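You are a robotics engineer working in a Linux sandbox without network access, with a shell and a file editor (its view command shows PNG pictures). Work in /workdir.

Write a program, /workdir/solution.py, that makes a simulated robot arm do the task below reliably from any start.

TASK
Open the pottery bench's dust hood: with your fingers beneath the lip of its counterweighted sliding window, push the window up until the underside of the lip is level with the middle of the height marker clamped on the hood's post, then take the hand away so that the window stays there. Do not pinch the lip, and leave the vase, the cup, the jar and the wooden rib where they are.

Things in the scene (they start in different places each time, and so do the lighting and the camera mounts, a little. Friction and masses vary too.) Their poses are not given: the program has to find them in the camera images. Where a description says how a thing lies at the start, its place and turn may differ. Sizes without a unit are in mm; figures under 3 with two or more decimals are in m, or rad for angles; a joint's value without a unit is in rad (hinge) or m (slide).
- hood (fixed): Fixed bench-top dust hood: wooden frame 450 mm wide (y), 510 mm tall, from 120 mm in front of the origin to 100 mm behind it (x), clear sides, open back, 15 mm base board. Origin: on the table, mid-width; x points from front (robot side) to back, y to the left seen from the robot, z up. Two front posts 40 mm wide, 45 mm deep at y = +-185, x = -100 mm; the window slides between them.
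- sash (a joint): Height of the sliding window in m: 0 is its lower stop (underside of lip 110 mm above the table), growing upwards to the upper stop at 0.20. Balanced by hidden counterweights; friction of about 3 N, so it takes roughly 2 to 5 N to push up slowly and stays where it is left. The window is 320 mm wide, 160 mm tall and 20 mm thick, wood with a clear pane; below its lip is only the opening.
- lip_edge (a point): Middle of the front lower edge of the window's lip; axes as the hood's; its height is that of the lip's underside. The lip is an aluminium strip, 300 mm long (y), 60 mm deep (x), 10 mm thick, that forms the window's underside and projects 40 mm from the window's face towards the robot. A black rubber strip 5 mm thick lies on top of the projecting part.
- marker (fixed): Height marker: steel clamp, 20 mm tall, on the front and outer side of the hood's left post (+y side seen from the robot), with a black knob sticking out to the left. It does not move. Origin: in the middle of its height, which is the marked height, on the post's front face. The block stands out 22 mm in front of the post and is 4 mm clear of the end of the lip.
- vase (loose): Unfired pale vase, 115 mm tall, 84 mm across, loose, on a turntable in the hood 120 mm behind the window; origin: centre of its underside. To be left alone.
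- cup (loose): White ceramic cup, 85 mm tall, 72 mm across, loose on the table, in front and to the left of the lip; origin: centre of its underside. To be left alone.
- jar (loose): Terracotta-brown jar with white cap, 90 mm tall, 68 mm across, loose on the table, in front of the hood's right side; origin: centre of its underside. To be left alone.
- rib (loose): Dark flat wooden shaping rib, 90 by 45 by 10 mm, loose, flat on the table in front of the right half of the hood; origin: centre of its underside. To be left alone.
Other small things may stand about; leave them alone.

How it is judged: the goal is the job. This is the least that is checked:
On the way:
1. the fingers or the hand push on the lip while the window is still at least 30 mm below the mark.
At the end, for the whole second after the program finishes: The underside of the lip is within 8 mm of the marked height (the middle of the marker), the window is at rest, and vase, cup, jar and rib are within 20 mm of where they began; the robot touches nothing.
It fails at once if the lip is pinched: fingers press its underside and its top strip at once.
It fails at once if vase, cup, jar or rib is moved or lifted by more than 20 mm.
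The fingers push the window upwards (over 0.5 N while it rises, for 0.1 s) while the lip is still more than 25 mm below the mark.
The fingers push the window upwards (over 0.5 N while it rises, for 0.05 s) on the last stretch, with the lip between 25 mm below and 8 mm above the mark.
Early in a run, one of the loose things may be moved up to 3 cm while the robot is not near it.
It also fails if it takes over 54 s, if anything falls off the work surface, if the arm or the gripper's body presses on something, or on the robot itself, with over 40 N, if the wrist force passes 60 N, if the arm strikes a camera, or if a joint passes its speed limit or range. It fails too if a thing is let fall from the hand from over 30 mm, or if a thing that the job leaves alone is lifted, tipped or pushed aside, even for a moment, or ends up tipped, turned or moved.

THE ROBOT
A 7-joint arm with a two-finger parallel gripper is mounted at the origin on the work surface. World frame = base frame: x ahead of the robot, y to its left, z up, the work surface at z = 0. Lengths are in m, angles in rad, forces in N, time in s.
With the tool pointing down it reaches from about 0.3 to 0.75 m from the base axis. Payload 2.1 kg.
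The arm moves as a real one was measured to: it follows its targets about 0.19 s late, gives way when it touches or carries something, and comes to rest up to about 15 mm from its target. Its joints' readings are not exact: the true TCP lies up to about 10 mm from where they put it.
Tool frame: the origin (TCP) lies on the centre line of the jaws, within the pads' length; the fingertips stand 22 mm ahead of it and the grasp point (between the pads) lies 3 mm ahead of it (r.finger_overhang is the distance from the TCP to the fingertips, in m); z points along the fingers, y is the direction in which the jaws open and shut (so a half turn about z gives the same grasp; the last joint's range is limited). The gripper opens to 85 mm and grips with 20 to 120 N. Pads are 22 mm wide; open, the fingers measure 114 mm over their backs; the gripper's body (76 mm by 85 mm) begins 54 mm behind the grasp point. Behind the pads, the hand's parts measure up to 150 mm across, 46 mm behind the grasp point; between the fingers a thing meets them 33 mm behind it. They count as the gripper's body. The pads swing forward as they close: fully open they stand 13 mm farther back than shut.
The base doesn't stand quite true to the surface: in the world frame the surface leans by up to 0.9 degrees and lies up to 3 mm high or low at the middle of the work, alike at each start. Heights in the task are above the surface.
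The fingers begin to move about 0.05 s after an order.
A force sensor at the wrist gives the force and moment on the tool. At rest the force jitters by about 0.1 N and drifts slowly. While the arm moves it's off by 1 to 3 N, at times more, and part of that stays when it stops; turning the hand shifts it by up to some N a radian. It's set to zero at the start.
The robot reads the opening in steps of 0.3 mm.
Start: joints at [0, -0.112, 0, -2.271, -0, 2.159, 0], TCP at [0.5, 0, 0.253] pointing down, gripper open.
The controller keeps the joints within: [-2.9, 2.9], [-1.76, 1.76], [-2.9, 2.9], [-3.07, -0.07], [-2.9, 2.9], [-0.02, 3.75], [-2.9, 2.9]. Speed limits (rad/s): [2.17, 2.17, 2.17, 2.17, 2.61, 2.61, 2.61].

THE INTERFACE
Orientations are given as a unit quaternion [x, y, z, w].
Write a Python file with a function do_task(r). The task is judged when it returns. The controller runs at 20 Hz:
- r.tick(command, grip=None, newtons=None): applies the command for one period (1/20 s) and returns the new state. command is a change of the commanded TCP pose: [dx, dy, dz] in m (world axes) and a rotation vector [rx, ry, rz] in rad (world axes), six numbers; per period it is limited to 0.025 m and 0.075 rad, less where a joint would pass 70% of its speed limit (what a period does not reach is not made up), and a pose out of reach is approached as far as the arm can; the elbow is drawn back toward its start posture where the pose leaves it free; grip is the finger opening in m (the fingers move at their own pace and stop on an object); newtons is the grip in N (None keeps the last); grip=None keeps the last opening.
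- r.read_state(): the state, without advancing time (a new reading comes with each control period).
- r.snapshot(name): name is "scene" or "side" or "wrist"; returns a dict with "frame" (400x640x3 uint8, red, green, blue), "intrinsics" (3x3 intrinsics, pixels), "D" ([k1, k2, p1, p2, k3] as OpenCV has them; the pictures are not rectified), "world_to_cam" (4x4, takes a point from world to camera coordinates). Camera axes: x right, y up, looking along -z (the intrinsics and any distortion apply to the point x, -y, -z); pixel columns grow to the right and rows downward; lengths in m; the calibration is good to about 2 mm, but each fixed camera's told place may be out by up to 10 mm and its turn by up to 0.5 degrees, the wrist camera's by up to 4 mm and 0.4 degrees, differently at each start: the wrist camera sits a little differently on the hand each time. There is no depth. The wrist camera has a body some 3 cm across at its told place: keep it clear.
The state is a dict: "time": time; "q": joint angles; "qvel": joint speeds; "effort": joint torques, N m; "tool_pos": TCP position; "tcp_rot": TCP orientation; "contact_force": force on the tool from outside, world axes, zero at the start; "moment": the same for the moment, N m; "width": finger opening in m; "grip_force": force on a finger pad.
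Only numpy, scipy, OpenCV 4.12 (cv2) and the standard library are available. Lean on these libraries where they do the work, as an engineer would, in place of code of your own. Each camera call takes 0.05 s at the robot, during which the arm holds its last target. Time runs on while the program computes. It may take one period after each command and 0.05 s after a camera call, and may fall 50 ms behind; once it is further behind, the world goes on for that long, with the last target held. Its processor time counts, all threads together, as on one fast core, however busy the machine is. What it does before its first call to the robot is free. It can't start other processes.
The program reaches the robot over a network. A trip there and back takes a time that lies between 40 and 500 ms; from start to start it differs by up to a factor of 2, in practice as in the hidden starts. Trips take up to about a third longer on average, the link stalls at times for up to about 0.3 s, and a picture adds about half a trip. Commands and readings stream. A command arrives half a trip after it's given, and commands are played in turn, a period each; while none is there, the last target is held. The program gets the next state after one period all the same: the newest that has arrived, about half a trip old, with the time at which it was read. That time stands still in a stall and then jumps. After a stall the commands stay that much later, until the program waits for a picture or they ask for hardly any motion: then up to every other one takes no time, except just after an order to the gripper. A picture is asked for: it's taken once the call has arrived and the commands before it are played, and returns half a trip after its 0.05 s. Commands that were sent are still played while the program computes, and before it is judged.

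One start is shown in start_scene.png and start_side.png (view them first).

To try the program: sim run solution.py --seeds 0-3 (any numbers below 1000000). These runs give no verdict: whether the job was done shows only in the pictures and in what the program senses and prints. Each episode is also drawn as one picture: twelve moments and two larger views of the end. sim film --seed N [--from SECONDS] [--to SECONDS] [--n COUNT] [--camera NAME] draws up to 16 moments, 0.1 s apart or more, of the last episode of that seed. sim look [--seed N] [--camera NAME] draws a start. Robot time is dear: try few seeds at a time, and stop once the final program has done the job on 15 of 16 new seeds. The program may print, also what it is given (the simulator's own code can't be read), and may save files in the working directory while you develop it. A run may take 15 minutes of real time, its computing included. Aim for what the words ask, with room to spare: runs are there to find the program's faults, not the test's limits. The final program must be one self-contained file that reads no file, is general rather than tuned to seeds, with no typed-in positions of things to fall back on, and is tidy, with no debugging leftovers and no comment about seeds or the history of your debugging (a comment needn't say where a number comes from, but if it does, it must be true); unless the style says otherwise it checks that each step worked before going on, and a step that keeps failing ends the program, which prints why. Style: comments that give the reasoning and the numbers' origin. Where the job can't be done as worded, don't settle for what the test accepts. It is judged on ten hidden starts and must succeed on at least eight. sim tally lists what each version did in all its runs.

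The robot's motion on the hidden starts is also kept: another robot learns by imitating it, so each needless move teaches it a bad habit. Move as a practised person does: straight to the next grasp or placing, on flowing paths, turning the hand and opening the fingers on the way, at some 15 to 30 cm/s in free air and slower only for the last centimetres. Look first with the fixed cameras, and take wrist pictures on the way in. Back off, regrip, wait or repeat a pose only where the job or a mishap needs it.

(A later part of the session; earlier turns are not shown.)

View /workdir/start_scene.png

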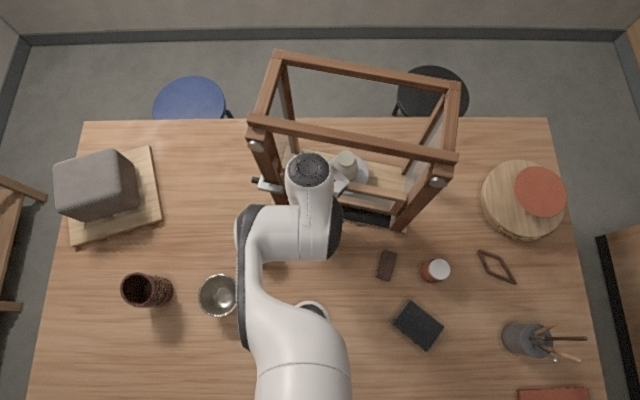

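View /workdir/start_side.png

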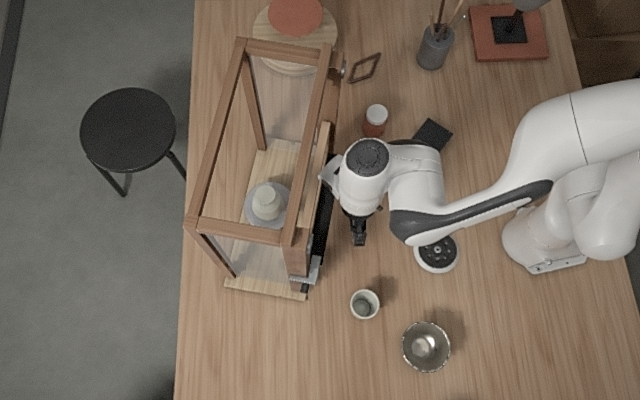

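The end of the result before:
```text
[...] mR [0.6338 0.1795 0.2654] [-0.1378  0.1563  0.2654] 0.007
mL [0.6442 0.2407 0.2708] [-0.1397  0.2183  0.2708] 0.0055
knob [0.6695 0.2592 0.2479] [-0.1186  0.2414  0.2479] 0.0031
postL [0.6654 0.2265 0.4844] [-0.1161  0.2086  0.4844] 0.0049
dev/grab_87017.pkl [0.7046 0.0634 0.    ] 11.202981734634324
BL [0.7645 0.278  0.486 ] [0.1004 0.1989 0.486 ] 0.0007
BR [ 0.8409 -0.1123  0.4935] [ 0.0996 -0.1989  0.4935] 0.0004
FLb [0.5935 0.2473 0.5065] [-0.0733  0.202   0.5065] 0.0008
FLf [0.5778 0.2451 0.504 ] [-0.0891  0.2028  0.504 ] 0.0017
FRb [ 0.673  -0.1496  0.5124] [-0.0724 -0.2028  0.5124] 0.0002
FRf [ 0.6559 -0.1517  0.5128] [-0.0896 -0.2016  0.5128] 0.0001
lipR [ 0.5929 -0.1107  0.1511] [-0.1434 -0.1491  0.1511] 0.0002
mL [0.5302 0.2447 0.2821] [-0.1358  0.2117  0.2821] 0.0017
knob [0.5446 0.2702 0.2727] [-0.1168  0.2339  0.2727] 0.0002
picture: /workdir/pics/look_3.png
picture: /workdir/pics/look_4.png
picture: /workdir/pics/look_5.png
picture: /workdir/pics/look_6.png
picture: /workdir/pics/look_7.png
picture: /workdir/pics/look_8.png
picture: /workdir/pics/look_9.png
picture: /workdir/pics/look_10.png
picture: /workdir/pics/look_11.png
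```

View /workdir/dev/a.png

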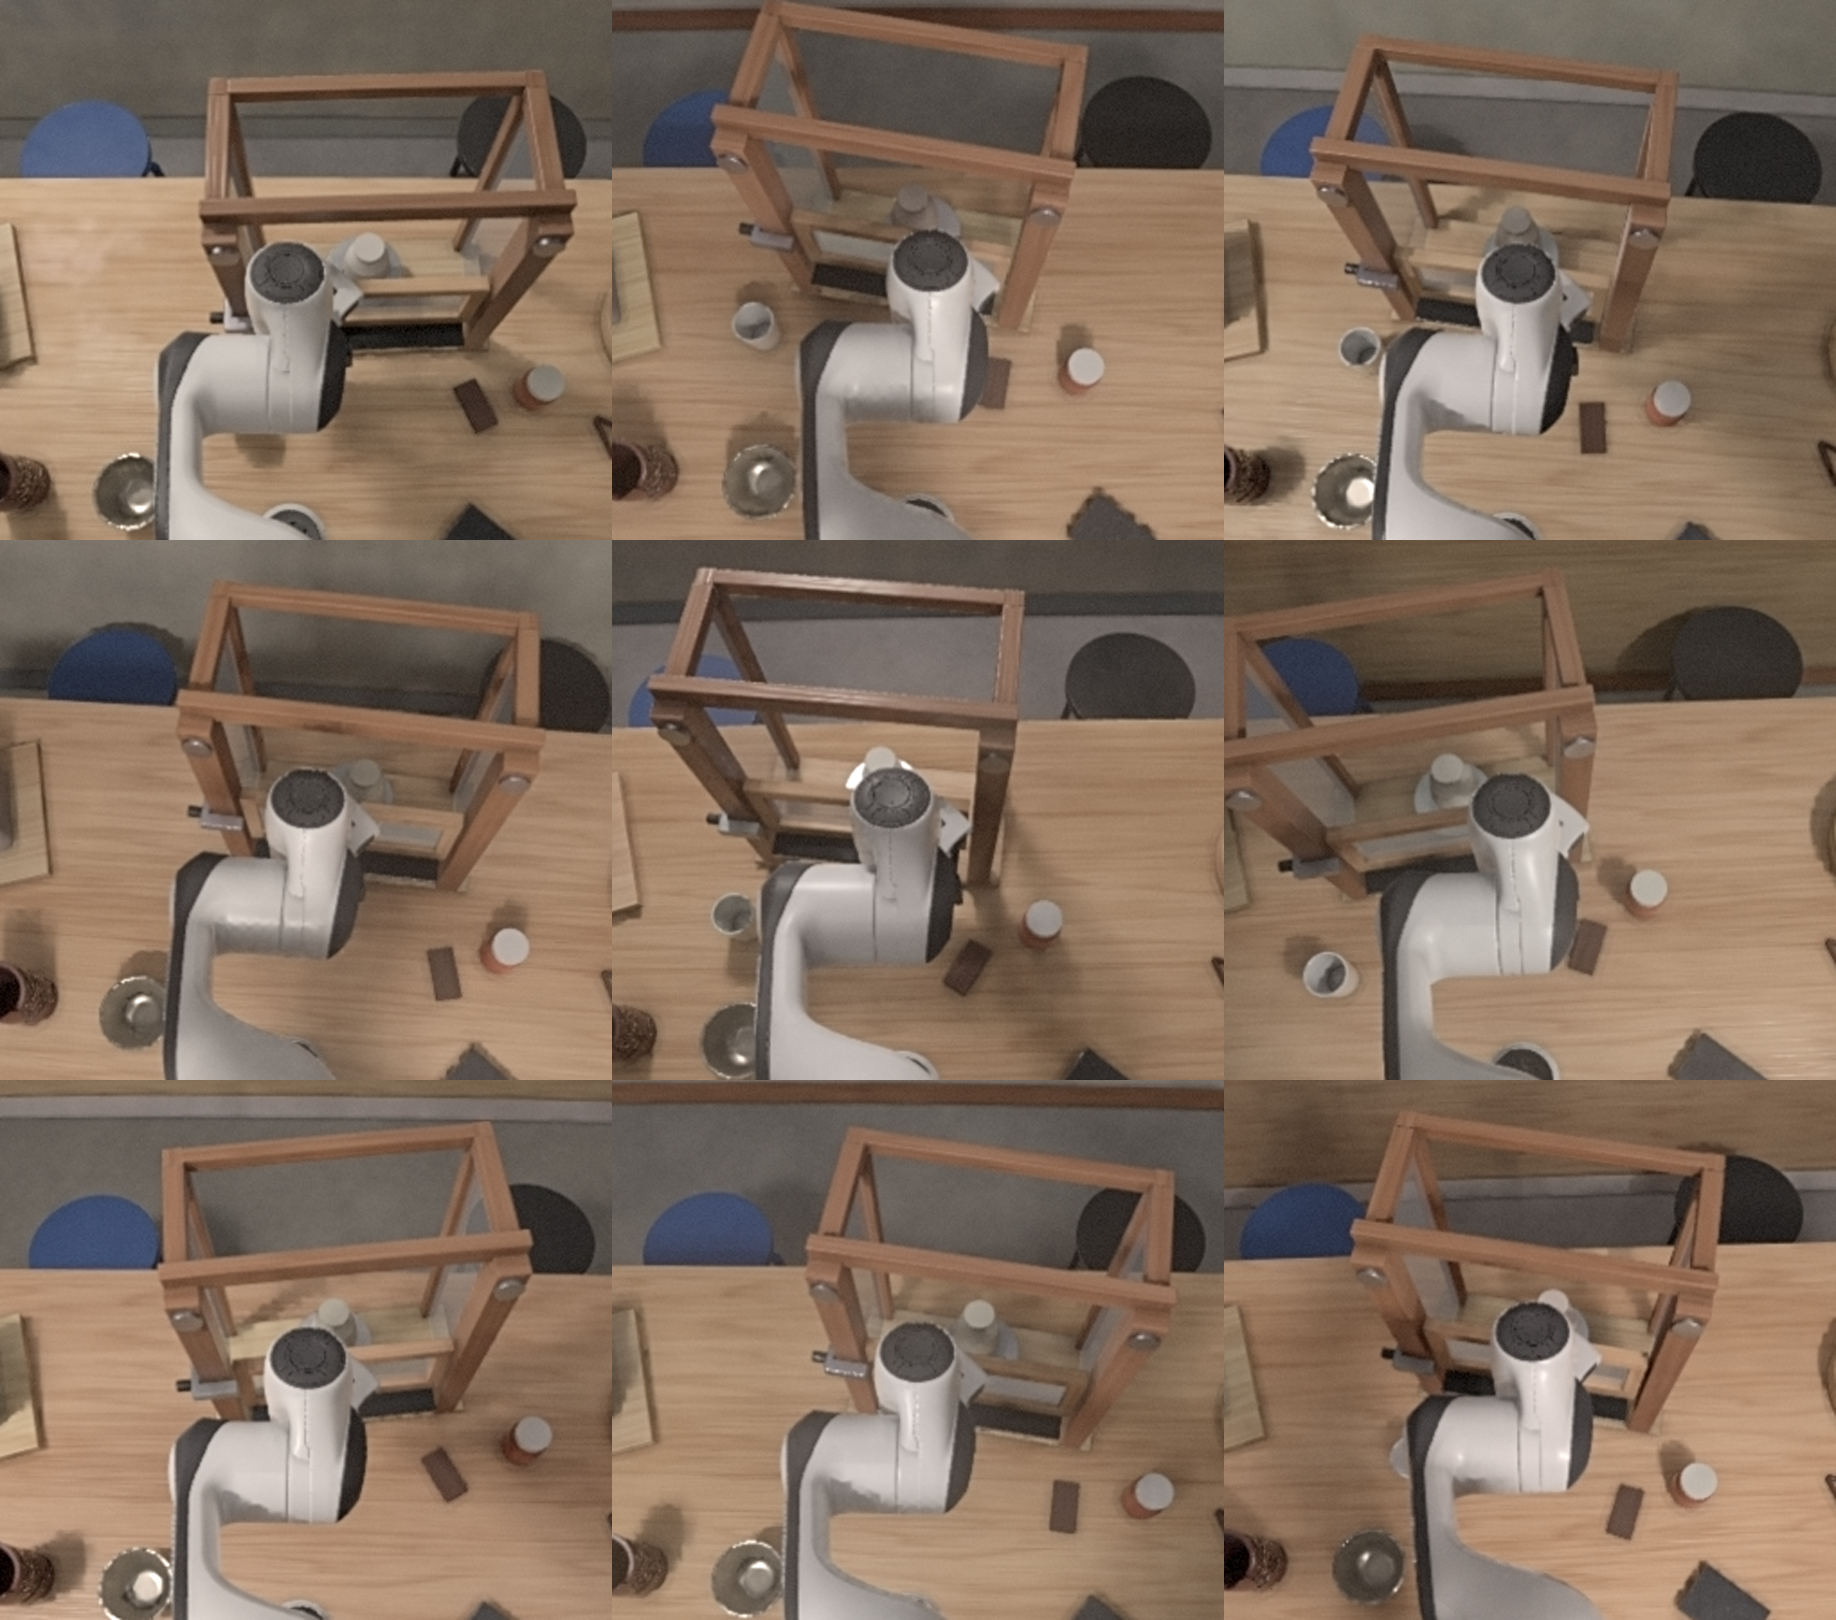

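```bash
cd /workdir; cat > dev/base.py <<'E'
import cv2
import numpy as np
from scipy.spatial.transform import Rotation

class View:
    def __init__(self, shot):
        self.frame = np.asarray(shot["frame"])
        self.K = np.asarray(shot["intrinsics"], float)
        self.D = np.asarray(shot["D"], float)
        self.T = np.diag([1.0, -1, -1, 1]) @ np.asarray(shot["world_to_cam"])
    def project(self, pts):
        pts=np.asarray(pts,float)
        c = pts @ self.T[:3, :3].T + self.T[:3, 3]
        return cv2.projectPoints(c.reshape(-1,3),np.zeros(3),np.zeros(3),self.K,self.D)[0].reshape(pts.shape[:-1]+(2,))
    def rectify(self, origin, du, dv, size):
        H = np.column_stack([self.T[:3,:3]@du, self.T[:3,:3]@dv, self.T[:3,:3]@origin+self.T[:3,3]])
        mx,my = cv2.initUndistortRectifyMap(self.K,self.D,np.linalg.inv(H),np.eye(3),size,cv2.CV_32FC1)
        return cv2.remap(self.frame,mx,my,cv2.INTER_LINEAR,borderMode=cv2.BORDER_REPLICATE)

def find_hood(views):
    step=.004; n=200; centre=np.array([.7,0.])
    corner=centre-step*(n-1)/2
    plans=[v.rectify([*corner,.49],[step,0,0],[0,step,0],(n,n)) for v in views]
    tops=[v.rectify([*corner,.51],[step,0,0],[0,step,0],(n,n)) for v in views]
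    def field(ims):
        out=0
        for im in ims:
            lab=cv2.cvtColor(im,cv2.COLOR_RGB2Lab).astype(np.float32)*np.float32([1,2,2])
            gx=cv2.Sobel(lab,-1,1,0,scale=1/8);gy=cv2.Sobel(lab,-1,0,1,scale=1/8)
            xx,yy,xy=(gx*gx).sum(2),(gy*gy).sum(2),(gx*gy).sum(2)
            out=out+np.dstack([xx-yy,2*xy])/(xx+yy+36)[...,None]
        return out/len(ims)
    f=np.dstack([field(plans),field(tops)])
    res=[]
    for deg in np.arange(-30,30.1,1.5):
        a=np.radians(deg)
        g=cv2.warpAffine(f,cv2.getRotationMatrix2D(((n-1)/2,)*2,deg,1),(n,n))
        lo=g[...,0]*np.cos(2*a)+g[...,1]*np.sin(2*a);hi=g[...,2]*np.cos(2*a)+g[...,3]*np.sin(2*a)
        back=cv2.blur(lo,(1,91));front=cv2.blur(hi,(1,91));side=cv2.blur(-lo,(37,1))
        sh=lambda m,x,y:np.roll(m,(-round(y/step),-round(x/step)),(0,1))
        s=(sh(back,.1,0)+sh(back,.08,0)+sh(front,-.075,0)+sh(front,-.095,0)+sum(sh(side,0,y) for y in(-.2,-.18,.18,.2)))/8
        _,m,_,loc=cv2.minMaxLoc(s)
        p=(np.array(loc)-(n-1)/2)*step
        res.append((m,*(centre+[[np.cos(a),-np.sin(a)],[np.sin(a),np.cos(a)]]@p),a))
    return max(res)
E
cat > dev/t1.py <<'E'
import sys;sys.path.insert(0,'dev')
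from base import *
import pickle,glob,time
for f in sorted(glob.glob('dev/grab_*.pkl')):
    d=pickle.load(open(f,'rb'))
    for c in (['scene'],['side'],['scene','side']):
        t=time.process_time();r=find_hood([View(d[n]) for n in c]);print(c,np.round(r,3),np.degrees(r[3]),time.process_time()-t)
E
python3 dev/t1.py
cat dev/base.py > dev/dry.py; cat >> dev/dry.py <<'E'
import pickle
def do_task(r):
    log=[];shots=[]
    def snap(n,tag):
        s=r.snapshot(n);shots.append((tag,n,s,r.read_state()));return s
    st=r.read_state()
    sc,x,y,yaw=find_hood([View(snap(n,'start')) for n in('scene','side')]);snap('wrist','start')
    print(sc,x,y,yaw)
    Rh=Rotation.from_euler('z',yaw);o=np.array([x,y,0])
    cur=[np.array(st['tool_pos']),Rotation.from_quat(st['tcp_rot'])]
    def tick(p,R):
        s=r.tick(np.r_[p-cur[0],(R*cur[1].inv()).as_rotvec()],grip=0.0,newtons=20);cur[:]=p,R
        log.append((p,R.as_quat(),s))
    def move(ph,pitch,T,hold=0):
        p1=o+Rh.apply(ph);R1=Rh*Rotation.from_euler('y',pitch-90,degrees=True)*Rotation.from_euler('x',np.pi)
        p0,R0=cur;rv=(R1*R0.inv()).as_rotvec();N=int(T*20)
        for i in range(1,N+1):
            u=.5-.5*np.cos(np.pi*i/N);tick(p0+u*(p1-p0),Rotation.from_rotvec(u*rv)*R0)
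        for i in range(hold):tick(p1,R1)
    move([-.215,.06,.265],53,1.0);snap('wrist','look0')
    move([-.215,.06,.265],53,.5);snap('wrist','look1')
    move([-.195,.06,.12],53,1.0);snap('wrist','low0')
    move([-.195,.06,.12],53,.7);snap('wrist','low1');snap('scene','low1');snap('side','low1')
    move([-.19,.06,.24],53,1.2);snap('wrist','up0')
    move([-.19,.06,.24],53,.7);snap('wrist','up1')
    move([-.19,.06,.25],53,.5,10)
    pickle.dump(dict(log=log,shots=shots,hood=(x,y,yaw)),open('dry_%d.pkl'%int(abs(shots[0][2]['world_to_cam'][0][3])*1e6),'wb'))
E
```

```text
['scene'] [ 0.62   0.738 -0.002 -0.209] -12.000000000000002 0.262913575
['side'] [ 0.54   0.736  0.007 -0.209] -12.000000000000002 0.04265452400000003
['scene', 'side'] [ 0.481  0.735  0.003 -0.209] -12.000000000000002 0.048635066999999976
['scene'] [0.565 0.706 0.06  0.209] 12.000000000000002 0.040130263
['side'] [0.548 0.706 0.064 0.183] 10.5 0.039619442000000005
['scene', 'side'] [0.542 0.706 0.064 0.183] 10.5 0.0462568619999999
```

```bash
cd /workdir; sim tally; ls . dev; sim run dev/dry.py --seeds 2-4; mv dry_*.pkl dev/; cat > dev/v2.py <<'E'
import pickle,cv2,numpy as np,glob
from scipy.spatial.transform import Rotation as R
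np.set_printoptions(precision=1,suppress=True,linewidth=200)
rows=[]
for i,f in enumerate(sorted(glob.glob('dev/dry_*.pkl'))):
    d=pickle.load(open(f,'rb'))
    rows.append(np.vstack([s['frame'][::-1,::-1,::-1] for t,n,s,_ in d['shots'] if n=='wrist' and t in('look0','look1','low0','up0')]))
    if i==0:
      for p,q,s in d['log'][::2]:
        print('%.2f'%s['time'],p*1e3,(s['tool_pos']-p)*1e3,np.degrees((R.from_quat(s['tcp_rot'])*R.from_quat(q).inv()).as_rotvec()),s['contact_force'],'%.2f %.2f'%(s['q'][3],s['q'][5]),'%.3f'%s['width'])
cv2.imwrite('dev/a.png',np.hstack(rows))
E
python3 dev/v2.py
```

View /workdir/dev/a.png

```text
version 1, dev/grab.py: 2 runs, on seeds 0-1; peak wrist force 0 N, highest fall 0 mm, largest shift of a thing to be left alone 0 mm
The program as it stands hasn't run.
.:
dev
pics
start_scene.png
start_side.png

dev:
a.png
base.py
dry.py
grab.py
grab_33233.pkl
grab_87017.pkl
kin.py
t1.py
tri.py
v.py
seed 2: ran (9.19 s, 0.13 s of it while the program computed)
  peaks (forces smoothed over 0.04 s; joint_speed as a share of its limit): {'wrist_N': 1.53, 'joint_speed': 0.7}
  printed:
    0.5518821524922666 0.6769866697602271 0.0185036923686912 -0.1832595714594046
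seed 3: ran (9.19 s, 0.12 s of it while the program computed)
  peaks (forces smoothed over 0.04 s; joint_speed as a share of its limit): {'wrist_N': 1.09, 'joint_speed': 0.7}
  printed:
    0.6241928593745518 0.6951426283642627 -0.09838905396837767 0.05235987755982989
seed 4: ran (9.71 s, 0.12 s of it while the program computed)
  peaks (forces smoothed over 0.04 s; joint_speed as a share of its limit): {'wrist_N': 1.32, 'joint_speed': 0.63}
  printed:
    0.5507426948637065 0.752883617818612 0.032913871945047316 -0.1832595714594046
seed 2 drawn, picture: /workdir/pics/film_5_2.png
seed 3 drawn, picture: /workdir/pics/film_5_3.png
seed 4 drawn, picture: /workdir/pics/film_5_4.png
3 run
0.63 [500.4   0.7 254.1] [ 0.1 -0.8 -0.1] [0.  0.2 0.1] [ 0.   0.1 -0.1] -2.27 2.16 0.086
0.72 [499.2   6.4 254.6] [ 1.3 -6.4 -0.6] [0.2 2.  0.5] [-0.1 -0.1 -0.1] -2.27 2.16 0.081
0.83 [497.   17.1 255.6] [  3.7 -17.1  -1.6] [0.5 5.4 1.5] [-0.4 -0.6 -0.3] -2.27 2.16 0.066
0.93 [494.   31.9 257. ] [ 10.8 -29.7  -2.5] [0.9 8.8 2.6] [ 0.  -1.6  0.1] -2.28 2.18 0.052
1.03 [490.4  49.2 258.6] [ 20.  -39.   -4.6] [ 1.4 11.5  3.4] [ 1.1 -1.3  0.6] -2.30 2.25 0.036
1.13 [486.6  67.5 260.4] [ 26.7 -43.1  -6.6] [ 1.7 13.4  4. ] [ 1.  -2.1  1.1] -2.36 2.34 0.020
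1.23 [483.1  84.8 262. ] [ 30.3 -42.1  -7.1] [ 1.7 14.1  4.3] [-0.  -2.   0.3] -2.43 2.45 0.005
1.34 [480.   99.6 263.4] [ 29.8 -33.5  -5.9] [ 1.5 12.8  4.1] [ 0.7 -1.4 -1.8] -2.52 2.58 0.000
1.43 [477.8 110.3 264.4] [ 26.  -23.2  -4.5] [ 1.5 11.2  4. ] [ 0.6 -0.  -1.9] -2.59 2.69 0.000
1.53 [476.7 116.  264.9] [19.1 -9.  -2.9] [1.4 8.2 3.4] [ 0.1  1.7 -2.2] -2.65 2.79 0.000
1.77 [476.5 116.7 265. ] [ 4.8  8.5 -2.6] [0.7 2.3 1.4] [-0.4  0.3 -0.9] -2.73 2.90 0.000
1.87 [476.5 116.7 265. ] [ 3.   6.1 -2.5] [0.3 1.7 0.8] [-0.2 -0.1 -0.4] -2.74 2.91 0.000
1.97 [476.5 116.7 265. ] [ 3.2  3.3 -1.8] [0.2 1.4 0.5] [-0.   0.1  0.1] -2.75 2.91 0.000
2.08 [476.5 116.7 265. ] [ 3.7  1.8 -1.5] [0.1 1.4 0.4] [ 0.2 -0.2 -0.2] -2.75 2.91 0.000
2.17 [476.5 116.7 265. ] [ 3.8  1.5 -1.5] [0.1 1.3 0.3] [-0.1 -0.2  0. ] -2.75 2.91 0.000
2.40 [476.6 116.7 264.1] [ 3.6  1.7 -0.7] [0.  1.3 0.3] [-0.1 -0.   0. ] -2.75 2.91 0.000
2.49 [477.6 116.5 257.1] [2.6 1.8 6.3] [0.  1.3 0.3] [-0.1 -0.   0.1] -2.75 2.91 0.000
2.58 [479.4 116.1 243.8] [ 0.9  2.1 19.7] [-0.   1.2  0.3] [-0.1  0.   0.3] -2.75 2.91 0.000
2.69 [481.9 115.7 225.4] [-1.3  2.1 36.2] [-0.2  0.7  0.3] [-0.4 -0.3  0.9] -2.75 2.93 0.000
2.79 [484.8 115.1 203.8] [-3.8  2.1 50.5] [-0.6  0.2  0.3] [-0.1 -0.2 -0.7] -2.76 2.96 0.000
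2.90 [487.9 114.6 181.2] [-6.1  2.3 58.4] [-1.  -0.2  0.3] [-1.3  1.3 -0.1] -2.77 3.01 0.000
2.99 [490.8 114.  159.6] [-8.   2.2 64.5] [-1.2 -0.3  0.3] [ 0.6 -0.5  0.2] -2.77 3.06 0.000
3.09 [493.3 113.6 141.2] [-9.8  1.4 66.5] [-1.1 -0.1  0.2] [ 0.2  0.5 -0.3] -2.77 3.12 0.000
3.18 [495.1 113.2 127.9] [-10.6   0.8  67. ] [-0.8 -0.1  0.2] [ 0.1 -1.   0.2] -2.77 3.16 0.000
3.28 [496.1 113.1 120.9] [-9.4  2.2 61. ] [-0.3  0.1  0.3] [ 0.2 -0.3 -1.1] -2.76 3.22 0.000
3.52 [496.2 113.  120. ] [-5.4  1.  37.5] [0.1 0.6 0.7] [ 0.6  0.1 -0.2] -2.74 3.30 0.000
3.62 [496.2 113.  120. ] [-5.4 -1.2 33.7] [-0.2  0.8  0.6] [-0.  -1.  -0.3] -2.74 3.31 0.000
3.73 [496.2 113.  120. ] [-5.2 -1.4 32.8] [-0.1  0.8  0.4] [-0.3 -0.5  0.2] -2.74 3.31 0.000
3.83 [496.2 113.  120. ] [-4.9 -0.4 32.8] [0.1 0.7 0.1] [-0.2  0.   0.4] -2.74 3.31 0.000
3.93 [496.2 113.  120. ] [-4.4  0.4 33. ] [ 0.3  0.6 -0.2] [0.2 0.1 0.2] -2.74 3.31 0.000
4.03 [496.2 113.  120. ] [-3.7  0.8 33.4] [ 0.4  0.5 -0.3] [ 0.4 -0.3 -0.2] -2.74 3.31 0.000
4.13 [496.2 113.  120. ] [-2.9  0.9 33.9] [ 0.4  0.5 -0.3] [-0.2 -0.3  0.1] -2.74 3.31 0.000
4.60 [496.2 113.  120.5] [-0.9  1.1 34.8] [ 0.3  0.3 -0.3] [ 0.1 -0.   0.3] -2.74 3.31 0.000
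4.70 [496.4 113.  124.6] [-1.   1.1 30.8] [ 0.3  0.2 -0.3] [-0.  -0.   0.3] -2.74 3.31 0.000
4.73 [496.7 112.9 132.4] [-1.2  1.1 23. ] [ 0.3  0.2 -0.3] [0.4 0.  0.4] -2.74 3.31 0.000
4.90 [497.1 112.9 143.5] [-0.1  1.  14.9] [ 0.3 -0.1 -0.2] [-0.1 -0.4 -0.3] -2.74 3.31 0.000
5.00 [497.7 112.8 157. ] [0.6 1.8 5.3] [ 0.3 -0.5  0. ] [-0.3 -0.2 -1. ] -2.74 3.31 0.000
5.10 [498.3 112.6 172.2] [ 0.8  1.9 -5.6] [ 0.2 -0.8  0.1] [ 0.6 -0.4 -2. ] -2.74 3.31 0.000
5.20 [499.  112.5 187.8] [  1.6  -0.7 -11.9] [-0.2 -1.3 -0. ] [ 0.2 -0.4 -2.3] -2.75 3.29 0.000
5.30 [499.6 112.4 203. ] [  2.6  -2.9 -13.1] [-0.7 -1.8 -0.2] [-0.2  0.1 -1.6] -2.75 3.25 0.000
5.40 [500.1 112.3 216.5] [  2.6  -4.  -11. ] [-0.8 -2.1 -0.4] [-0.5  1.3 -0.1] -2.75 3.20 0.000
5.50 [500.6 112.2 227.6] [ 1.8 -4.2 -7.1] [-0.8 -2.1 -0.5] [-1.6 -0.3 -0.2] -2.75 3.15 0.000
5.59 [500.9 112.2 235.4] [ 0.9 -3.4 -2.4] [-0.6 -1.9 -0.4] [-1.2  1.1  0.8] -2.74 3.10 0.000
5.71 [501.1 112.1 239.5] [ 0.6 -1.3  6.5] [-0.2 -1.4 -0.2] [ 1.1 -0.3  0.3] -2.73 3.05 0.000
6.06 [501.1 112.1 240. ] [ 2.3  1.8 30.5] [ 0.3 -1.   0.2] [-0.3 -0.3  1. ] -2.71 2.97 0.000
6.15 [501.1 112.1 240. ] [ 2.1  2.2 31.7] [ 0.4 -1.   0.2] [-0.1  0.3  0. ] -2.71 2.97 0.000
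6.25 [501.1 112.1 240. ] [ 1.9  2.3 31.8] [ 0.4 -1.   0.2] [ 0.1 -0.3 -0.2] -2.71 2.97 0.000
6.35 [501.1 112.1 240. ] [ 1.9  2.2 32. ] [ 0.4 -0.9  0.2] [ 0.1  0.2 -0.1] -2.71 2.97 0.000
6.45 [501.1 112.1 240. ] [ 1.8  2.  32.1] [ 0.5 -0.9  0.2] [ 0.2 -0.2  0. ] -2.71 2.96 0.000
6.55 [501.1 112.1 240. ] [ 1.8  2.  32.3] [ 0.5 -0.9  0.2] [ 0.2 -0.2 -0.2] -2.71 2.96 0.000
6.65 [501.1 112.1 240. ] [ 1.7  2.  32.4] [ 0.6 -0.9  0.2] [-0.1 -0.3 -0.4] -2.71 2.96 0.000
6.88 [501.1 112.1 240.2] [ 1.5  2.2 32.5] [ 0.6 -0.9  0.2] [ 0.2 -0.2 -0.1] -2.71 2.96 0.000
6.98 [501.1 112.1 242.1] [ 1.4  2.2 30.8] [ 0.7 -0.9  0.2] [ 0.1 -0.1 -0.1] -2.71 2.96 0.000
7.08 [501.1 112.1 245. ] [ 1.3  2.2 27.9] [ 0.7 -0.8  0.1] [-0.1  0.1  0. ] -2.71 2.96 0.000
7.18 [501.1 112.1 247.9] [ 1.   2.1 25.2] [ 0.8 -0.8  0.1] [-0.  -0.1 -0.1] -2.71 2.96 0.000
7.28 [501.1 112.1 249.8] [ 1.   2.1 24.4] [ 0.8 -0.7  0. ] [-0.3 -0.4  0.2] -2.71 2.95 0.000
7.38 [501.1 112.1 250. ] [ 1.2  2.1 26.3] [ 0.9 -0.7  0. ] [-0.3  0.  -0.2] -2.70 2.94 0.000
7.47 [501.1 112.1 250. ] [ 1.4  2.3 28.5] [ 0.8 -0.7  0. ] [ 0.  -0.5  0.2] -2.70 2.94 0.000
7.58 [501.1 112.1 250. ] [ 1.5  2.5 30.2] [ 0.9 -0.8 -0. ] [ 0.2 -0.2  0.4] -2.70 2.93 0.000
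7.68 [501.1 112.1 250. ] [ 1.3  2.7 30.6] [ 0.9 -0.8  0. ] [-0.1 -0.5 -0.1] -2.70 2.93 0.000
7.79 [501.1 112.1 250. ] [ 1.2  2.8 30.7] [ 0.9 -0.7 -0. ] [-0.2 -0.  -0.1] -2.70 2.93 0.000
```

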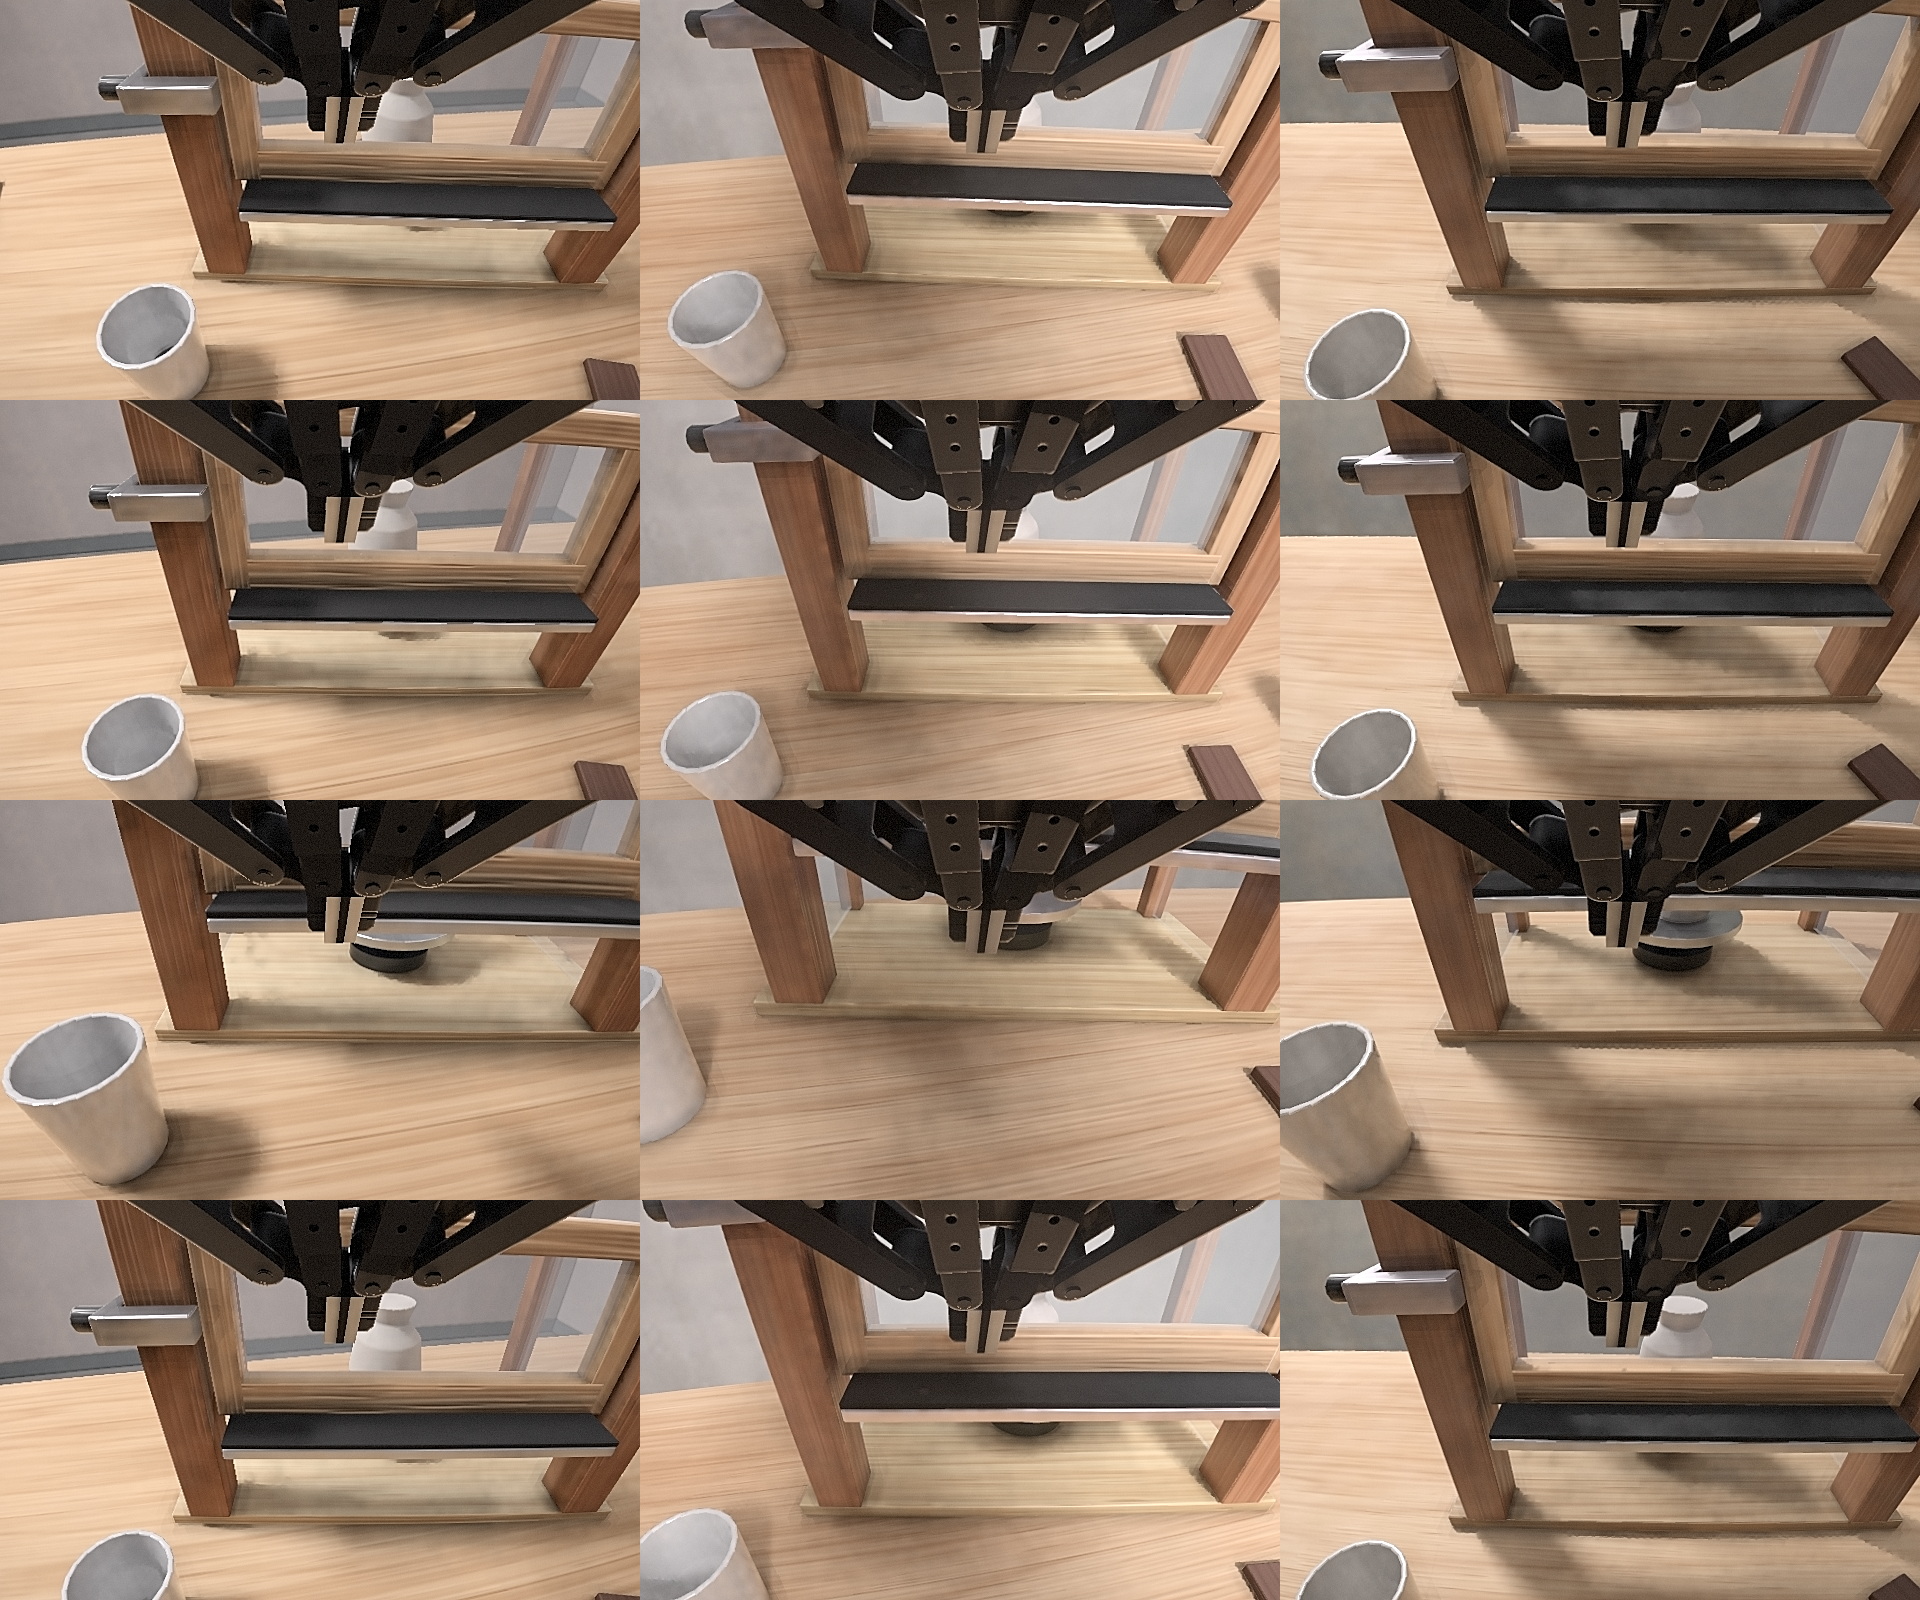

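```bash
cd /workdir; cat > dev/v3.py <<'E'
import pickle,cv2,numpy as np,glob
np.set_printoptions(precision=2,suppress=True,linewidth=200)
for i,f in enumerate(sorted(glob.glob('dev/dry_*.pkl'))):
    d=pickle.load(open(f,'rb'));print(f,d['hood'])
    for p,q,s in d['log'][:104:4]:
        print('%.2f'%s['time'],(p*1e3).round(),((s['tool_pos']-p)*1e3).round(1),s['q'])
E
python3 dev/v3.py
```

```text
dev/dry_15103.pkl (np.float64(0.6769866697602271), np.float64(0.0185036923686912), np.float64(-0.1832595714594046))
0.63 [500.   1. 254.] [ 0.1 -0.8 -0.1] [-0.   -0.11 -0.   -2.27  0.    2.16 -0.  ]
0.83 [497.  17. 256.] [  3.7 -17.1  -1.6] [-0.   -0.11  0.   -2.27 -0.    2.16  0.  ]
1.03 [490.  49. 259.] [ 20.  -39.   -4.6] [ 0.   -0.13  0.02 -2.3  -0.    2.25  0.04]
1.23 [483.  85. 262.] [ 30.3 -42.1  -7.1] [ 0.02 -0.2   0.08 -2.43 -0.04  2.45  0.18]
1.43 [478. 110. 264.] [ 26.  -23.2  -4.5] [ 0.01 -0.29  0.19 -2.59 -0.16  2.69  0.43]
1.77 [477. 117. 265.] [ 4.8  8.5 -2.6] [-0.15 -0.4   0.45 -2.73 -0.36  2.9   0.8 ]
1.97 [477. 117. 265.] [ 3.2  3.3 -1.8] [-0.18 -0.42  0.47 -2.75 -0.38  2.91  0.83]
2.17 [477. 117. 265.] [ 3.8  1.5 -1.5] [-0.19 -0.42  0.47 -2.75 -0.39  2.91  0.83]
2.49 [478. 116. 257.] [2.6 1.8 6.3] [-0.19 -0.42  0.47 -2.75 -0.39  2.91  0.84]
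2.69 [482. 116. 225.] [-1.3  2.1 36.2] [-0.21 -0.42  0.49 -2.75 -0.42  2.93  0.86]
2.90 [488. 115. 181.] [-6.1  2.3 58.4] [-0.37 -0.39  0.63 -2.77 -0.53  3.01  0.97]
3.09 [493. 114. 141.] [-9.8  1.4 66.5] [-0.64 -0.36  0.87 -2.77 -0.64  3.12  1.1 ]
3.28 [496. 113. 121.] [-9.4  2.2 61. ] [-0.93 -0.36  1.14 -2.76 -0.69  3.22  1.17]
3.62 [496. 113. 120.] [-5.4 -1.2 33.7] [-1.23 -0.39  1.43 -2.74 -0.69  3.31  1.2 ]
3.83 [496. 113. 120.] [-4.9 -0.4 32.8] [-1.24 -0.4   1.45 -2.74 -0.67  3.31  1.2 ]
4.03 [496. 113. 120.] [-3.7  0.8 33.4] [-1.24 -0.4   1.46 -2.74 -0.65  3.31  1.19]
4.60 [496. 113. 121.] [-0.9  1.1 34.8] [-1.24 -0.4   1.46 -2.74 -0.6   3.31  1.14]
4.73 [497. 113. 132.] [-1.2  1.1 23. ] [-1.24 -0.4   1.46 -2.74 -0.59  3.31  1.14]
5.00 [498. 113. 157.] [0.6 1.8 5.3] [-1.21 -0.4   1.43 -2.74 -0.58  3.31  1.12]
5.20 [499. 113. 188.] [  1.6  -0.7 -11.9] [-1.12 -0.4   1.34 -2.75 -0.57  3.29  1.1 ]
5.40 [500. 112. 217.] [  2.6  -4.  -11. ] [-0.88 -0.38  1.1  -2.75 -0.55  3.2   1.04]
5.59 [501. 112. 235.] [ 0.9 -3.4 -2.4] [-0.62 -0.37  0.85 -2.74 -0.49  3.1   0.95]
6.06 [501. 112. 240.] [ 2.3  1.8 30.5] [-0.32 -0.39  0.57 -2.71 -0.38  2.97  0.82]
6.25 [501. 112. 240.] [ 1.9  2.3 31.8] [-0.31 -0.39  0.56 -2.71 -0.38  2.97  0.82]
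6.45 [501. 112. 240.] [ 1.8  2.  32.1] [-0.31 -0.39  0.56 -2.71 -0.38  2.96  0.82]
6.65 [501. 112. 240.] [ 1.7  2.  32.4] [-0.3  -0.39  0.55 -2.71 -0.38  2.96  0.82]
dev/dry_18711.pkl (np.float64(0.752883617818612), np.float64(0.032913871945047316), np.float64(-0.1832595714594046))
0.66 [501.   1. 254.] [-0.3 -0.8 -0.1] [ 0.   -0.11 -0.   -2.27  0.    2.16 -0.  ]
0.85 [508.  19. 256.] [ -7.6 -19.2  -1.6] [-0.   -0.11  0.   -2.27 -0.    2.16 -0.  ]
1.05 [522.  55. 259.] [-10.6 -48.4  -2.8] [ 0.   -0.11  0.01 -2.28  0.    2.22  0.02]
1.26 [538.  95. 262.] [ -5.3 -56.3  -5.9] [ 0.02 -0.13  0.06 -2.35 -0.04  2.41  0.16]
1.46 [550. 124. 264.] [ -3.  -40.3  -5. ] [ 0.02 -0.15  0.15 -2.44 -0.2   2.65  0.43]
1.89 [552. 131. 265.] [ 0.4 -1.7 -0.3] [-0.11 -0.16  0.35 -2.49 -0.67  2.83  1.  ]
2.08 [552. 131. 265.] [ 1.3 -2.9  0. ] [-0.13 -0.16  0.36 -2.49 -0.7   2.84  1.03]
2.27 [552. 131. 265.] [ 1.4 -3.4 -0. ] [-0.13 -0.16  0.36 -2.49 -0.7   2.84  1.04]
2.67 [553. 131. 257.] [ 0.5 -3.9  7.9] [-0.13 -0.16  0.36 -2.49 -0.71  2.84  1.05]
2.87 [558. 130. 225.] [-3.7 -3.5 38.7] [-0.13 -0.16  0.35 -2.49 -0.74  2.84  1.07]
3.08 [564. 129. 181.] [-10.2  -3.9  64. ] [-0.14 -0.12  0.35 -2.49 -0.91  2.86  1.22]
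3.27 [569. 128. 141.] [-16.9  -6.9  64.4] [-0.16 -0.03  0.35 -2.47 -1.19  2.88  1.46]
3.47 [572. 127. 121.] [-14.3 -10.1  42.2] [-0.15  0.1   0.32 -2.41 -1.46  2.88  1.7 ]
3.86 [572. 127. 120.] [-4.1 -7.2 -1. ] [-0.11  0.24  0.27 -2.33 -1.65  2.88  1.88]
3.97 [572. 127. 120.] [-2.6 -6.2 -0.9] [-0.11  0.24  0.27 -2.33 -1.65  2.88  1.89]
4.27 [572. 127. 120.] [-1.2 -5.7 -0.2] [-0.09  0.24  0.25 -2.32 -1.65  2.88  1.89]
5.13 [572. 127. 121.] [-0.7 -6.5 -1.3] [-0.05  0.24  0.22 -2.32 -1.65  2.88  1.89]
5.33 [573. 127. 132.] [ -1.1  -6.5 -13.2] [-0.05  0.24  0.21 -2.32 -1.65  2.88  1.89]
5.53 [574. 127. 157.] [ -0.4  -5.4 -35.2] [-0.04  0.24  0.21 -2.32 -1.64  2.89  1.89]
5.72 [575. 127. 188.] [  4.8  -3.2 -50.1] [-0.04  0.21  0.2  -2.32 -1.54  2.9   1.8 ]
5.92 [576. 127. 217.] [ 10.9  -1.3 -47. ] [-0.03  0.15  0.2  -2.33 -1.36  2.9   1.62]
6.12 [577. 127. 235.] [ 12.2   0.3 -32.8] [-0.02  0.08  0.19 -2.36 -1.17  2.9   1.44]
6.49 [577. 127. 240.] [10.4  0.8 -1. ] [ 0.   -0.01  0.18 -2.39 -0.97  2.9   1.25]
6.70 [577. 127. 240.] [ 8.5  0.4 -0.5] [ 0.01 -0.01  0.17 -2.4  -0.96  2.9   1.24]
6.89 [577. 127. 240.] [ 7.9 -0.2 -1.4] [ 0.01 -0.01  0.17 -2.4  -0.96  2.9   1.24]
7.10 [577. 127. 240.] [ 7.8 -0.2 -1.4] [ 0.02 -0.01  0.16 -2.4  -0.96  2.9   1.24]
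dev/dry_47705.pkl (np.float64(0.6951426283642627), np.float64(-0.09838905396837767), np.float64(0.05235987755982989))
0.56 [500.  -0. 254.] [ 0.1  0.3 -0.1] [ 0.   -0.11 -0.   -2.27 -0.    2.16 -0.  ]
0.77 [497.  -7. 256.] [ 3.5  7.3 -1.6] [-0.   -0.11  0.   -2.27 -0.    2.16  0.  ]
0.97 [491. -21. 259.] [18.9 18.2 -4.5] [-0.   -0.12 -0.01 -2.3  -0.    2.24 -0.01]
1.17 [484. -36. 262.] [31.  19.1 -7.5] [-0.01 -0.19 -0.03 -2.43  0.    2.45 -0.05]
1.37 [479. -47. 264.] [28.8 10.8 -5.4] [-0.01 -0.3  -0.07 -2.61  0.04  2.72 -0.14]
1.70 [477. -50. 265.] [ 8.2 -5.4 -3.7] [ 0.06 -0.41 -0.19 -2.81  0.11  3.02 -0.29]
1.92 [477. -50. 265.] [ 4.8 -2.7 -2.6] [ 0.08 -0.42 -0.21 -2.83  0.12  3.03 -0.3 ]
2.11 [477. -50. 265.] [ 5.  -2.2 -2. ] [ 0.08 -0.43 -0.21 -2.83  0.12  3.03 -0.3 ]
2.46 [478. -50. 257.] [ 3.9 -2.3  6. ] [ 0.08 -0.43 -0.21 -2.83  0.13  3.03 -0.3 ]
2.67 [483. -49. 225.] [-0.7 -2.3 36.3] [ 0.1  -0.42 -0.22 -2.84  0.13  3.05 -0.31]
2.87 [489. -49. 181.] [-6.9 -1.9 62.1] [ 0.2  -0.38 -0.31 -2.86  0.17  3.14 -0.35]
3.07 [494. -49. 141.] [-10.5  -1.2  67.4] [ 0.45 -0.29 -0.57 -2.87  0.19  3.26 -0.39]
3.26 [497. -49. 121.] [-12.6  -0.5  61.5] [ 0.73 -0.24 -0.85 -2.87  0.17  3.35 -0.39]
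3.61 [497. -49. 120.] [-9.3  1.2 40.2] [ 1.1  -0.19 -1.24 -2.86  0.07  3.42 -0.33]
3.80 [497. -49. 120.] [-7.1  1.5 40.3] [ 1.12 -0.19 -1.26 -2.86  0.07  3.42 -0.32]
4.01 [497. -49. 120.] [-6.7  0.6 40.4] [ 1.12 -0.18 -1.27 -2.86  0.06  3.42 -0.32]
4.64 [497. -49. 121.] [-6.7  1.  39.9] [ 1.12 -0.18 -1.27 -2.86  0.06  3.42 -0.31]
4.84 [498. -49. 132.] [-7.   1.  28.2] [ 1.12 -0.18 -1.27 -2.86  0.06  3.42 -0.31]
5.03 [499. -49. 157.] [-4.7  3.5 13.3] [ 1.01 -0.18 -1.14 -2.86  0.07  3.42 -0.31]
5.23 [500. -49. 188.] [-4.2  4.2 -4.5] [ 0.76 -0.19 -0.86 -2.85  0.13  3.37 -0.33]
5.43 [501. -48. 217.] [ -1.8   4.5 -11.9] [ 0.47 -0.23 -0.56 -2.83  0.17  3.28 -0.34]
5.63 [502. -48. 235.] [0.9 0.8 0.4] [ 0.27 -0.29 -0.37 -2.81  0.17  3.17 -0.34]
5.98 [502. -48. 240.] [ 0.4 -0.5 32.1] [ 0.16 -0.38 -0.26 -2.79  0.16  3.06 -0.33]
6.19 [502. -48. 240.] [ 0.  -0.4 34.2] [ 0.15 -0.39 -0.26 -2.79  0.16  3.06 -0.33]
6.39 [502. -48. 240.] [-0.  -0.2 34.1] [ 0.15 -0.39 -0.25 -2.79  0.16  3.06 -0.33]
6.59 [502. -48. 240.] [-0.  -0.2 34.2] [ 0.15 -0.39 -0.25 -2.79  0.16  3.06 -0.33]
```

```bash
cd /workdir; cat > dev/ctl.py <<'E'
import numpy as np
from scipy.spatial.transform import Rotation as R
DH=[(0,.333,0),(0,0,-np.pi/2),(0,.316,np.pi/2),(.0825,0,np.pi/2),(-.0825,.384,-np.pi/2),(0,0,np.pi/2),(.088,0,np.pi/2)]
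q0=np.array([0,-.112,0,-2.2698,0,2.1594,0]);VM=np.array([2.17]*4+[2.61]*3)
LO=np.array([-2.9,-1.76,-2.9,-3.07,-2.9,-.02,-2.9]);HI=np.array([2.9,1.76,2.9,-.07,2.9,3.75,2.9])
def fkj(q):
    T=np.eye(4);o=[];z=[]
    for (a,d,al),t in zip(DH,q):
        ca,sa,c,s=np.cos(al),np.sin(al),np.cos(t),np.sin(t)
        T=T@np.array([[c,-s,0,a],[s*ca,c*ca,-sa,-d*sa],[s*sa,c*sa,ca,d*ca],[0,0,0,1]]);o.append(T[:3,3]);z.append(T[:3,2])
    p=T[:3,3]+T[:3,2]*.2584;o=np.array(o);z=np.array(z)
    return p,T[:3,:3],np.vstack([np.cross(z,p-o).T,z.T])
def step(q,d,k=.05,lam=1e-4,it=3,clip=True):
    p,M,J=fkj(q);pt=p+d[:3];Mt=R.from_rotvec(d[3:]).as_matrix()@M;n=q.copy()
    for i in range(it):
        p,M,J=fkj(n);e=np.r_[pt-p,R.from_matrix(Mt@M.T).as_rotvec()]
        Ji=J.T@np.linalg.inv(J@J.T+lam*np.eye(6));dq=Ji@e
        if i==0:dq+=(np.eye(7)-Ji@J)@(k*(q0-n))
        n=n+dq
        if clip:n=np.clip(n,LO,HI)
    f=np.max(abs(n-q)/(VM*.05))
    return (q+(n-q)*min(1,.7/max(f,1e-9)) if clip else n),f
if __name__=='__main__':
    import pickle,glob
    np.set_printoptions(precision=2,suppress=True)
    D=[pickle.load(open(f,'rb')) for f in sorted(glob.glob('dev/dry_*.pkl'))]
    for k in (0,.01,.02,.03,.05,.1,.2):
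      for lam in(1e-5,1e-3):
        E=[]
        for d in D:
            q=q0.copy();p,M,_=fkj(q);Q=R.from_matrix(M)
            for i,(p1,q1,s) in enumerate(d['log']):
                q1=R.from_quat(q1);q,f=step(q,np.r_[p1-p,(q1*Q.inv()).as_rotvec()],k,lam);p,Q=p1,q1
                if i in(29,63,101):E.append(abs(q-s['q']).max())
        print(k,lam,np.array(E))
E
python3 dev/ctl.py
```

```text
0 1e-05 [0.03 0.04 0.04 0.04 0.16 0.31 0.03 0.03 0.03]
0 0.001 [0.03 0.04 0.03 0.04 0.16 0.3  0.03 0.05 0.04]
0.01 1e-05 [0.05 0.22 0.17 0.04 0.08 0.14 0.03 0.12 0.14]
0.01 0.001 [0.05 0.23 0.18 0.04 0.08 0.14 0.03 0.13 0.15]
0.02 1e-05 [0.06 0.37 0.29 0.04 0.03 0.06 0.03 0.19 0.18]
0.02 0.001 [0.06 0.37 0.3  0.04 0.03 0.06 0.03 0.21 0.19]
0.03 1e-05 [0.08 0.47 0.34 0.03 0.03 0.03 0.04 0.23 0.19]
0.03 0.001 [0.08 0.47 0.34 0.03 0.03 0.03 0.04 0.27 0.21]
0.05 1e-05 [0.11 0.58 0.33 0.03 0.07 0.03 0.04 0.29 0.17]
0.05 0.001 [0.11 0.58 0.34 0.03 0.07 0.03 0.04 0.38 0.2 ]
0.1 1e-05 [0.18 0.65 0.27 0.03 0.11 0.03 0.06 0.32 0.11]
0.1 0.001 [0.18 0.66 0.27 0.03 0.12 0.03 0.06 0.77 0.16]
0.2 1e-05 [0.24 0.66 0.21 0.03 0.12 0.03 0.08 0.32 0.08]
0.2 0.001 [0.24 0.68 0.22 0.03 0.13 0.04 0.08 1.19 0.13]
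```

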